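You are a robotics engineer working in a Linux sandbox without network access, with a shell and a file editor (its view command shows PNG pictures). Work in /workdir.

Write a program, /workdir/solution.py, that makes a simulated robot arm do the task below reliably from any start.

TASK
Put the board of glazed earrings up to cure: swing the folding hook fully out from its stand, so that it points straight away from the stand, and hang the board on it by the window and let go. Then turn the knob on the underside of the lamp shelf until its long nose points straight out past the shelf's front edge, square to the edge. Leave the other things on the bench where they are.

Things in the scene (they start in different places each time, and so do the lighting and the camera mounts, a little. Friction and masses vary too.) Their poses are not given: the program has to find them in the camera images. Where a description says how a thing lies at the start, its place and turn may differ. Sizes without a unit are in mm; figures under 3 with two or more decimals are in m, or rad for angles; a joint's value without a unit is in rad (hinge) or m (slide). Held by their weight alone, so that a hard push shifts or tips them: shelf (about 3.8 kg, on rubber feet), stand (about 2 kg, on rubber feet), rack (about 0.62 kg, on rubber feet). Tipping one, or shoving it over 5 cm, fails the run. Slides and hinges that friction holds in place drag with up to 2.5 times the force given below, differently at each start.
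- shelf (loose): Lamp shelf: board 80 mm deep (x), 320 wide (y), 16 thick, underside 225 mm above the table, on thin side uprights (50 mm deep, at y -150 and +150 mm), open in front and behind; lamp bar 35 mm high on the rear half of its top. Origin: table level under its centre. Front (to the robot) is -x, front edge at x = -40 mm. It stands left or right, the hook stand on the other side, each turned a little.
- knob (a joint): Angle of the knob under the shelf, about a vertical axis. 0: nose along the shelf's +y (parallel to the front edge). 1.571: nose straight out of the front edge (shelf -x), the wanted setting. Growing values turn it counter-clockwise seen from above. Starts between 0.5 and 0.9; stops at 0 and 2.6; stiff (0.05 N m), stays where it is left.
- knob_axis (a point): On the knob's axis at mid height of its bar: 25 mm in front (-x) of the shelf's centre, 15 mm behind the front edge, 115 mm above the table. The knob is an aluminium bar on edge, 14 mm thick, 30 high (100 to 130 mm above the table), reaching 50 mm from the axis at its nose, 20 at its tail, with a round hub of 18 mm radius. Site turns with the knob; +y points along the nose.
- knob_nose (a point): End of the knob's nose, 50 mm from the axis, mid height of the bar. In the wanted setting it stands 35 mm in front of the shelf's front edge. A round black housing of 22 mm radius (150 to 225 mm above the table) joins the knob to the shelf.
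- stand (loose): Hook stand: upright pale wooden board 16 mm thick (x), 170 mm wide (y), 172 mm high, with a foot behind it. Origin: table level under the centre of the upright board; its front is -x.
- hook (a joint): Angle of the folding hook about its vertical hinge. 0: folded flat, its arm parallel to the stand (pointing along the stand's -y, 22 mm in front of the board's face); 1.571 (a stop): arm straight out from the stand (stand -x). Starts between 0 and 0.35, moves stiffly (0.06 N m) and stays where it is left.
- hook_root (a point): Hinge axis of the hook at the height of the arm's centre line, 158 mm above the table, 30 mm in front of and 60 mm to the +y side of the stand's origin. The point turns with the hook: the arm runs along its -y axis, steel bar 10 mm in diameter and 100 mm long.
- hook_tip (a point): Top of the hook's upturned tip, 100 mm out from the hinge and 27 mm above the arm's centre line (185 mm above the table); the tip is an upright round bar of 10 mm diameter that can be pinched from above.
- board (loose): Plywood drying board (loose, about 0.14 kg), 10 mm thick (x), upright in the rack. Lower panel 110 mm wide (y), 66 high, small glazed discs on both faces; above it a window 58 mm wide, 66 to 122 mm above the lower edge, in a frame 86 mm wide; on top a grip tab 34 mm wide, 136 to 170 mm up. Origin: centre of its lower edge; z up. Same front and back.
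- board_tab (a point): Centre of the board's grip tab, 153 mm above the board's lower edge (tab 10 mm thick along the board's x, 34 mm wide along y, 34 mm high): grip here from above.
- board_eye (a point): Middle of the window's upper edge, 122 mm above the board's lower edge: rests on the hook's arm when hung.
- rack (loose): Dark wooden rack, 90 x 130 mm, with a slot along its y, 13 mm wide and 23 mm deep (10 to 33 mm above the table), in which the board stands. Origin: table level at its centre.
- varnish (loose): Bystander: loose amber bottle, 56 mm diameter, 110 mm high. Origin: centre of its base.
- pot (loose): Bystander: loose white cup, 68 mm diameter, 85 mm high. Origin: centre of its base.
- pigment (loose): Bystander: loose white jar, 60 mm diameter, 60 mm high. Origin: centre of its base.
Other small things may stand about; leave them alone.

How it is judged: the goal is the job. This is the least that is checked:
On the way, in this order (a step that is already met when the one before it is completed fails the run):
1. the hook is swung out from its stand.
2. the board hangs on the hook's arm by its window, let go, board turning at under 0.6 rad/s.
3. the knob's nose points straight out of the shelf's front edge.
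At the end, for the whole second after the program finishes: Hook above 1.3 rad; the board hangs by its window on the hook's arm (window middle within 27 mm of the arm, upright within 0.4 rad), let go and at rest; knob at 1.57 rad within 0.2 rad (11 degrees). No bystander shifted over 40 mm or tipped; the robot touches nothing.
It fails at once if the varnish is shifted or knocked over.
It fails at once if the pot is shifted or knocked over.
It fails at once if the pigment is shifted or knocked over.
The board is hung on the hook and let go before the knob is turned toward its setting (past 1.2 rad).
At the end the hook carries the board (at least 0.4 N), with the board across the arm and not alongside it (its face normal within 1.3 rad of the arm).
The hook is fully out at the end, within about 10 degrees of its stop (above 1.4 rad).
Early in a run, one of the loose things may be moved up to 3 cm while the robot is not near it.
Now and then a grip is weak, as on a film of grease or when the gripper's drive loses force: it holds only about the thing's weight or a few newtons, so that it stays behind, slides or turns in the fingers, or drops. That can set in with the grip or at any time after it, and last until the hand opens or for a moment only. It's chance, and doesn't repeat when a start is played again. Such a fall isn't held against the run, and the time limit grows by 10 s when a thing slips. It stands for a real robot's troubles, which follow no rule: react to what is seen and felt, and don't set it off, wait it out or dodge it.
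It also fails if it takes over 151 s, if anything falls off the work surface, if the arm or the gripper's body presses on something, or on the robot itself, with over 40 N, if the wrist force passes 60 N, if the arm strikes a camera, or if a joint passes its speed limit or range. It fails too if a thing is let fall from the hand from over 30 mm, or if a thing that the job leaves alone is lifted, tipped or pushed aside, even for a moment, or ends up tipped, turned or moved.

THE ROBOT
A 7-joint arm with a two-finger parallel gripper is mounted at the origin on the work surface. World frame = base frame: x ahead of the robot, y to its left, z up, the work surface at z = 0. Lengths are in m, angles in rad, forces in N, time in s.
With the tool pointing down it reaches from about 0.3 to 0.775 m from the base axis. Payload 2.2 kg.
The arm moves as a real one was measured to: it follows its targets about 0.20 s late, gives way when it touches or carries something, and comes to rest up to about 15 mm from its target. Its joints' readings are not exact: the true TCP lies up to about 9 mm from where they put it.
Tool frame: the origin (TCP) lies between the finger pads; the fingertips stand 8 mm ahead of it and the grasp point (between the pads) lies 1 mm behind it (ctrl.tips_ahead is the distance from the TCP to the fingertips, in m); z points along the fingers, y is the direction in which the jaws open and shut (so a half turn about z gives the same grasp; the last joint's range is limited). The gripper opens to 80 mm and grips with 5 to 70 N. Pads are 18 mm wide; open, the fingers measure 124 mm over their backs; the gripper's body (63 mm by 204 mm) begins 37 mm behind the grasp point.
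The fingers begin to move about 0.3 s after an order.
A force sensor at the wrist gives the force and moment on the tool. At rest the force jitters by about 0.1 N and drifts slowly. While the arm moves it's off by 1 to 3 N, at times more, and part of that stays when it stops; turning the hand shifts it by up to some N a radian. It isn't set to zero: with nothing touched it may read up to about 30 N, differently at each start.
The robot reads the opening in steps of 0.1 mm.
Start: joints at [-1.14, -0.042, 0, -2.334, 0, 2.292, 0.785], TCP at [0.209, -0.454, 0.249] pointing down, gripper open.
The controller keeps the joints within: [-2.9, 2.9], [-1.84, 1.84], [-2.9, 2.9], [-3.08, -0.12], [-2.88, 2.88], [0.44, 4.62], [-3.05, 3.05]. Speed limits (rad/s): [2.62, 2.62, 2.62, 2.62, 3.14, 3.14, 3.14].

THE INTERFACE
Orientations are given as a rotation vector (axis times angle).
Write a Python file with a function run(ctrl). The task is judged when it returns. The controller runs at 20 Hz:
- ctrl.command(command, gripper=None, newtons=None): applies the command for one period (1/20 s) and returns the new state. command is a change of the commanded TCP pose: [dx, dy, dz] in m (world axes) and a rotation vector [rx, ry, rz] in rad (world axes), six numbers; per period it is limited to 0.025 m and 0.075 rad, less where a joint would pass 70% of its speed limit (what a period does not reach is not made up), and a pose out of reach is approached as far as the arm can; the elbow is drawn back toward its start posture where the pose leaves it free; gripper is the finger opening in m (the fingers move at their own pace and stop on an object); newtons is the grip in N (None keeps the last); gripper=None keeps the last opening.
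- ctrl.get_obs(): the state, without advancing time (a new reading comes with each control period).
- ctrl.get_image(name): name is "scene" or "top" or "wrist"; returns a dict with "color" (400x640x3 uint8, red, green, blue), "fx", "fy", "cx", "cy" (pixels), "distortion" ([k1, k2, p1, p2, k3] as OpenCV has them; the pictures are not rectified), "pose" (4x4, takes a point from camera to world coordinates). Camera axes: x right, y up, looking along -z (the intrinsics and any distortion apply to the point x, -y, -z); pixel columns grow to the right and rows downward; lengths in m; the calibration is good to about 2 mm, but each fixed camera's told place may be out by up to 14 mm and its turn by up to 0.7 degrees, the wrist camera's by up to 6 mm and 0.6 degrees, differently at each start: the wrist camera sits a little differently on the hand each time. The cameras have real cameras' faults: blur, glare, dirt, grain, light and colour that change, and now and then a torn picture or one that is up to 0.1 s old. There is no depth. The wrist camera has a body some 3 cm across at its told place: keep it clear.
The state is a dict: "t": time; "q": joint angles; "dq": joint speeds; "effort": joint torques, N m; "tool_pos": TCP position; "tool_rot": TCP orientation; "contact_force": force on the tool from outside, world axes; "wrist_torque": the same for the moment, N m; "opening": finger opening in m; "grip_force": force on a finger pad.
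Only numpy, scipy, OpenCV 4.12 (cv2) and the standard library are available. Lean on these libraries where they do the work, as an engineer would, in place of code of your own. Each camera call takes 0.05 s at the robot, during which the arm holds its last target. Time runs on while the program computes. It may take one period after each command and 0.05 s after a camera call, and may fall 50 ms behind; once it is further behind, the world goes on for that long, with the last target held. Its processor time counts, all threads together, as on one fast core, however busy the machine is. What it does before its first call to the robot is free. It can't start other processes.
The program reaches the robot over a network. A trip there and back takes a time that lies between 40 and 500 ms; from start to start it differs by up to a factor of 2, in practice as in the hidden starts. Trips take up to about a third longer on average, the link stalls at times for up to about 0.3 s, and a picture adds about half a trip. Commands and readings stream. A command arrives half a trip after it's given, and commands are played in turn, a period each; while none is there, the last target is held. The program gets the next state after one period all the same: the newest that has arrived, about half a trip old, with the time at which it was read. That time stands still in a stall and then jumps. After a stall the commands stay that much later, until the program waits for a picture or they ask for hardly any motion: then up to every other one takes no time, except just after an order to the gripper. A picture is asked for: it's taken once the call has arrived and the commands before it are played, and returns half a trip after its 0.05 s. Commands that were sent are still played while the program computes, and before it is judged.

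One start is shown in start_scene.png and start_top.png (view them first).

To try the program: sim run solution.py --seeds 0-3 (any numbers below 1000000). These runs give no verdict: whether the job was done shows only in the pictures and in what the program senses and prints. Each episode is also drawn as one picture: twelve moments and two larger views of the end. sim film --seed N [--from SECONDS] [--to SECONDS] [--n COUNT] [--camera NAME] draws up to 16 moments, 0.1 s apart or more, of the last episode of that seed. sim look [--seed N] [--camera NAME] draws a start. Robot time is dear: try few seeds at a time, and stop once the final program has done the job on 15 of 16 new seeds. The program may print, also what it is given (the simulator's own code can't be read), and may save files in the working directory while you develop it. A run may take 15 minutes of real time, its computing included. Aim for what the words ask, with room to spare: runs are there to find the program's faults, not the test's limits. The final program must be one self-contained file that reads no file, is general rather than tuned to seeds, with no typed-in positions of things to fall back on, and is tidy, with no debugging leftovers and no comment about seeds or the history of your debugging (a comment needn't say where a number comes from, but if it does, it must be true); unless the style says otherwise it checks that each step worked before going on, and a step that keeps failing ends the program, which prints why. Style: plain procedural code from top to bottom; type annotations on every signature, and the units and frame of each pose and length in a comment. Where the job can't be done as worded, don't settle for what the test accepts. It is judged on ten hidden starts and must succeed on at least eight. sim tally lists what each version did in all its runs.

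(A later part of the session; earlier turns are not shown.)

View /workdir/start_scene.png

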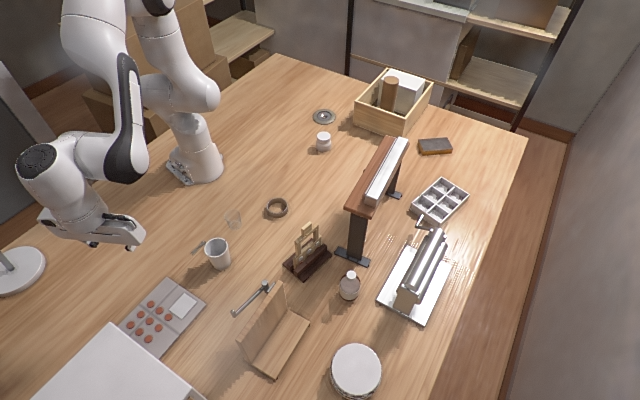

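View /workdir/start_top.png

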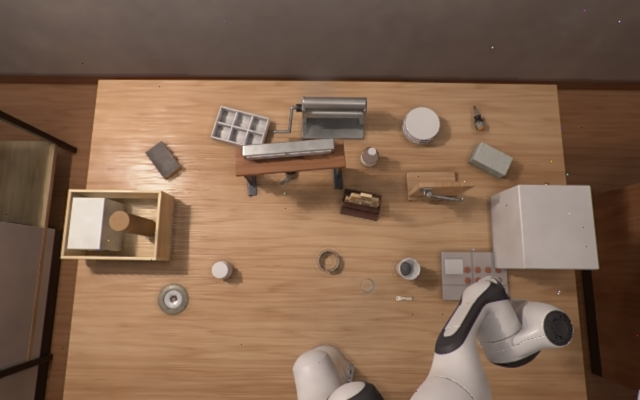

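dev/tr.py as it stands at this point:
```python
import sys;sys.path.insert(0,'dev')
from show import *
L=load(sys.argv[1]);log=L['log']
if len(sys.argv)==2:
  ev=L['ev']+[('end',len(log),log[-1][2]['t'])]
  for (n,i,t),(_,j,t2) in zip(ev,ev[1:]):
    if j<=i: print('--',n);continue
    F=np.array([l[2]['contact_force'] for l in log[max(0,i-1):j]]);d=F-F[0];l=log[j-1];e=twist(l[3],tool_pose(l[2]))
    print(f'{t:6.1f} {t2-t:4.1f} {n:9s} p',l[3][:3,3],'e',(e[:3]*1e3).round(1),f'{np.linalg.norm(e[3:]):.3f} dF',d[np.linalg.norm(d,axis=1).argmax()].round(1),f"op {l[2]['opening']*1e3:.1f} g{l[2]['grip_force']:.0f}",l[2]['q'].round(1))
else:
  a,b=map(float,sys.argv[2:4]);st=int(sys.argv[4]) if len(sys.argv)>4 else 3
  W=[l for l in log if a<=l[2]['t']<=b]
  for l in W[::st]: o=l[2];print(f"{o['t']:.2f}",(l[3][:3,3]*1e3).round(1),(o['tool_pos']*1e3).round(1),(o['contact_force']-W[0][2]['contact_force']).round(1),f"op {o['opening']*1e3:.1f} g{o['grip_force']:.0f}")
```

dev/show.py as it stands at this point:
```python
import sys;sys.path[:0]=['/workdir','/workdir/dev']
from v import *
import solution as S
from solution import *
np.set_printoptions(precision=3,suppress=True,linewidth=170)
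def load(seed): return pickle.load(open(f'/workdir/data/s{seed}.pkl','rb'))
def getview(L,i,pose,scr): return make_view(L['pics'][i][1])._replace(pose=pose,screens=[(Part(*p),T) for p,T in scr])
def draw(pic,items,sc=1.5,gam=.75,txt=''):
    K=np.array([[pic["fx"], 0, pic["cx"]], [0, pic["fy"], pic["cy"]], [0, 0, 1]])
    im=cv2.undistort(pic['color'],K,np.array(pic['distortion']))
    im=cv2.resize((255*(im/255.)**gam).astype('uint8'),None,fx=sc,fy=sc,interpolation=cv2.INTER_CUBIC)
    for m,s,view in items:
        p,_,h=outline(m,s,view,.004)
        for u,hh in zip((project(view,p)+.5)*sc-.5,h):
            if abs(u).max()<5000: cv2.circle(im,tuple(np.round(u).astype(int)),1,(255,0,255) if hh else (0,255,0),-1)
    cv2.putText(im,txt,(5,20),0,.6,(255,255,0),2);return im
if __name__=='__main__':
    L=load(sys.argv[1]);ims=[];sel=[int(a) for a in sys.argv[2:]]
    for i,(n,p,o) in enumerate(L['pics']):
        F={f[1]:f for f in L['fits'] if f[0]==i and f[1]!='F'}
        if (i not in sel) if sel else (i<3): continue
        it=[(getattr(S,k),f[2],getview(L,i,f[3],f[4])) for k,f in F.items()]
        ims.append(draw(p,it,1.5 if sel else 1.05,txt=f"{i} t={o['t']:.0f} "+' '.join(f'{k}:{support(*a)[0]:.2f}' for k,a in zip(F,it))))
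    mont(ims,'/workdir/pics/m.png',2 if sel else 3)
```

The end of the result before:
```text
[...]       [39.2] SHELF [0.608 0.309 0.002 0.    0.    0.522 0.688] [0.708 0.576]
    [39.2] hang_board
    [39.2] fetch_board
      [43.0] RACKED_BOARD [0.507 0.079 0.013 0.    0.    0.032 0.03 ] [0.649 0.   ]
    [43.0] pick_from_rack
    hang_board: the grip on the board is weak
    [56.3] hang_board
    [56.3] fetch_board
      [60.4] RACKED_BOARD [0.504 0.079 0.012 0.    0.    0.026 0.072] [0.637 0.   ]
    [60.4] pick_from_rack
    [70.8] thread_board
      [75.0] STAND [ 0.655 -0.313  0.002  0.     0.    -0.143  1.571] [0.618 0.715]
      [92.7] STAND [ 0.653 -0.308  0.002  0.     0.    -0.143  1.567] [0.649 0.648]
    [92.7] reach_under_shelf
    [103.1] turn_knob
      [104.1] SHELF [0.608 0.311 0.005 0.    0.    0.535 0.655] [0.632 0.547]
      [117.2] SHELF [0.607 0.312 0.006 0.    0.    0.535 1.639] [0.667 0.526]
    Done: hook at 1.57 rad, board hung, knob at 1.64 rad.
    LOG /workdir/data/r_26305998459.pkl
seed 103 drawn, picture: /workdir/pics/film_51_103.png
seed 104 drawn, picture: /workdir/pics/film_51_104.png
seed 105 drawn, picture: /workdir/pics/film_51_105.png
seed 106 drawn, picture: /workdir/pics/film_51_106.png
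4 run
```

```bash
cd /workdir && python3 dev/tr.py 106 50.5 56.5 3; python3 dev/show.py 106 8 10; cp pics/m.png pics/m1.png; python3 - <<'E'
import sys;sys.path.insert(0,'dev')
from show import *
L=load(103);ims=[]
for i in range(6):
    n,p,o=L['pics'][i];F={f[1]:f for f in L['fits'] if f[0]==i and f[1]!='F'}
    it=[(getattr(S,k),f[2],getview(L,i,f[3],f[4])) for k,f in F.items()]
    ims.append(draw(p,it,1.5,txt=f"{i} t={o['t']:.0f} "+' '.join(f'{k}:{support(*a)}' for k,a in zip(F,it))));print([a[1] for a in it])
mont(ims,'/workdir/pics/m.png',2)
E
```

View /workdir/pics/m.png

View /workdir/pics/m1.png

```text
50.53 [506.3  79.4 161.5] [505.5  78.9 161.4] [0. 0. 0.] op 40.0 g0
50.68 [506.3  79.4 161.5] [505.5  78.9 161.4] [0.1 0.2 0.1] op 40.0 g0
50.83 [506.3  79.4 161.5] [505.5  78.9 161.4] [-0.   0.2  0. ] op 40.0 g0
50.98 [506.3  79.4 161.5] [505.5  78.9 161.4] [-0.   0.3  0.1] op 40.0 g0
51.13 [506.3  79.4 161.5] [505.5  78.9 161.4] [-0.   0.2  0.1] op 40.0 g0
51.28 [506.3  79.4 161.5] [505.5  78.9 161.4] [ 0.1  0.2 -0. ] op 35.9 g0
51.42 [506.3  79.4 161.5] [505.5  78.9 161.4] [0.1 0.1 0.2] op 22.7 g0
51.58 [506.3  79.4 161.5] [506.1  79.  161.6] [ 0.6  0.3 -0.9] op 9.7 g49
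51.73 [506.3  79.4 161.5] [506.4  79.  161.5] [ 2.2  0.1 -1.3] op 9.9 g28
51.88 [506.3  79.4 163.4] [506.7  79.  161.6] [0.3 0.1 0.2] op 10.1 g4
52.03 [506.3  79.5 170.1] [506.7  79.  161.6] [0.3 0.  0.1] op 10.1 g4
52.18 [506.3  79.5 177.4] [506.7  79.  161.6] [0.5 0.1 0.2] op 10.1 g4
52.33 [506.3  79.5 182.8] [506.7  79.  161.6] [0.4 0.1 0.2] op 10.1 g4
52.48 [506.3  79.5 183.5] [506.7  79.  161.6] [ 0.5 -0.1  0.1] op 10.1 g4
52.63 [506.3  79.5 183.5] [506.7  79.  161.7] [ 0.2 -0.1 -0.5] op 10.1 g4
52.78 [506.3  79.5 183.5] [507.3  79.4 163.6] [ 0.6  0.1 -0.2] op 10.0 g4
52.93 [506.3  79.5 183.5] [508.   79.9 168.7] [-0.3  0.7 -0.9] op 10.0 g4
53.08 [506.3  79.5 183.5] [507.9  80.1 173.7] [-0.2  0.1 -0.5] op 10.0 g4
53.23 [506.3  79.5 183.5] [507.9  80.2 175.5] [-0.1  0.1 -0.1] op 10.0 g4
53.38 [506.3  79.5 183.5] [507.9  80.1 175.6] [-0.1  0.2  0.2] op 10.0 g4
54.63 [506.3  79.5 181.7] [507.9  80.1 175.6] [-0.2  0.2  0.2] op 10.0 g4
54.78 [506.3  79.5 175.3] [507.9  80.1 175.6] [-0.2  0.3  0.2] op 10.0 g4
54.92 [506.3  79.5 169. ] [507.9  80.1 175.6] [-0.1  0.3  0.4] op 10.0 g4
55.08 [506.3  79.4 167.2] [507.9  80.1 175.6] [-0.1  0.3  0.2] op 10.0 g4
55.24 [506.3  79.4 167.2] [507.9  80.1 175.6] [-0.2  0.2  0.1] op 10.0 g4
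55.38 [506.3  79.4 167.2] [507.9  80.1 175.6] [-0.2  0.5  0.3] op 10.0 g4
55.54 [506.3  79.4 167.2] [507.2  79.9 174.1] [0.7 0.5 0.7] op 10.0 g4
55.68 [506.3  79.4 167.2] [507.   79.6 172.3] [1.1 0.3 2.2] op 9.9 g20
55.83 [506.3  79.4 167.2] [507.   79.6 172.3] [0.7 0.2 3.1] op 9.9 g20
55.99 [506.3  79.4 167.2] [506.6  79.6 171.5] [-0.  -0.5  0.6] op 14.6 g0
56.14 [506.3  79.4 167.2] [505.8  79.4 168.8] [ 0.4  0.2 -0.3] op 28.9 g0
56.28 [506.3  79.4 167.2] [505.4  79.3 167.7] [ 0.1  0.4 -0.4] op 39.0 g0
56.44 [506.3  79.4 168.1] [505.4  79.3 167.6] [0.3 0.5 0.1] op 40.0 g0
[]
[]
[]
[array([ 0.594, -0.294,  0.004, -0.006,  0.011, -0.08 ,  0.192])]
[array([ 0.594, -0.294,  0.004, -0.005,  0.006, -0.08 ,  0.192])]
[array([ 0.598,  0.063, -0.007, -0.003, -0.01 ,  0.282,  0.17 ])]
```

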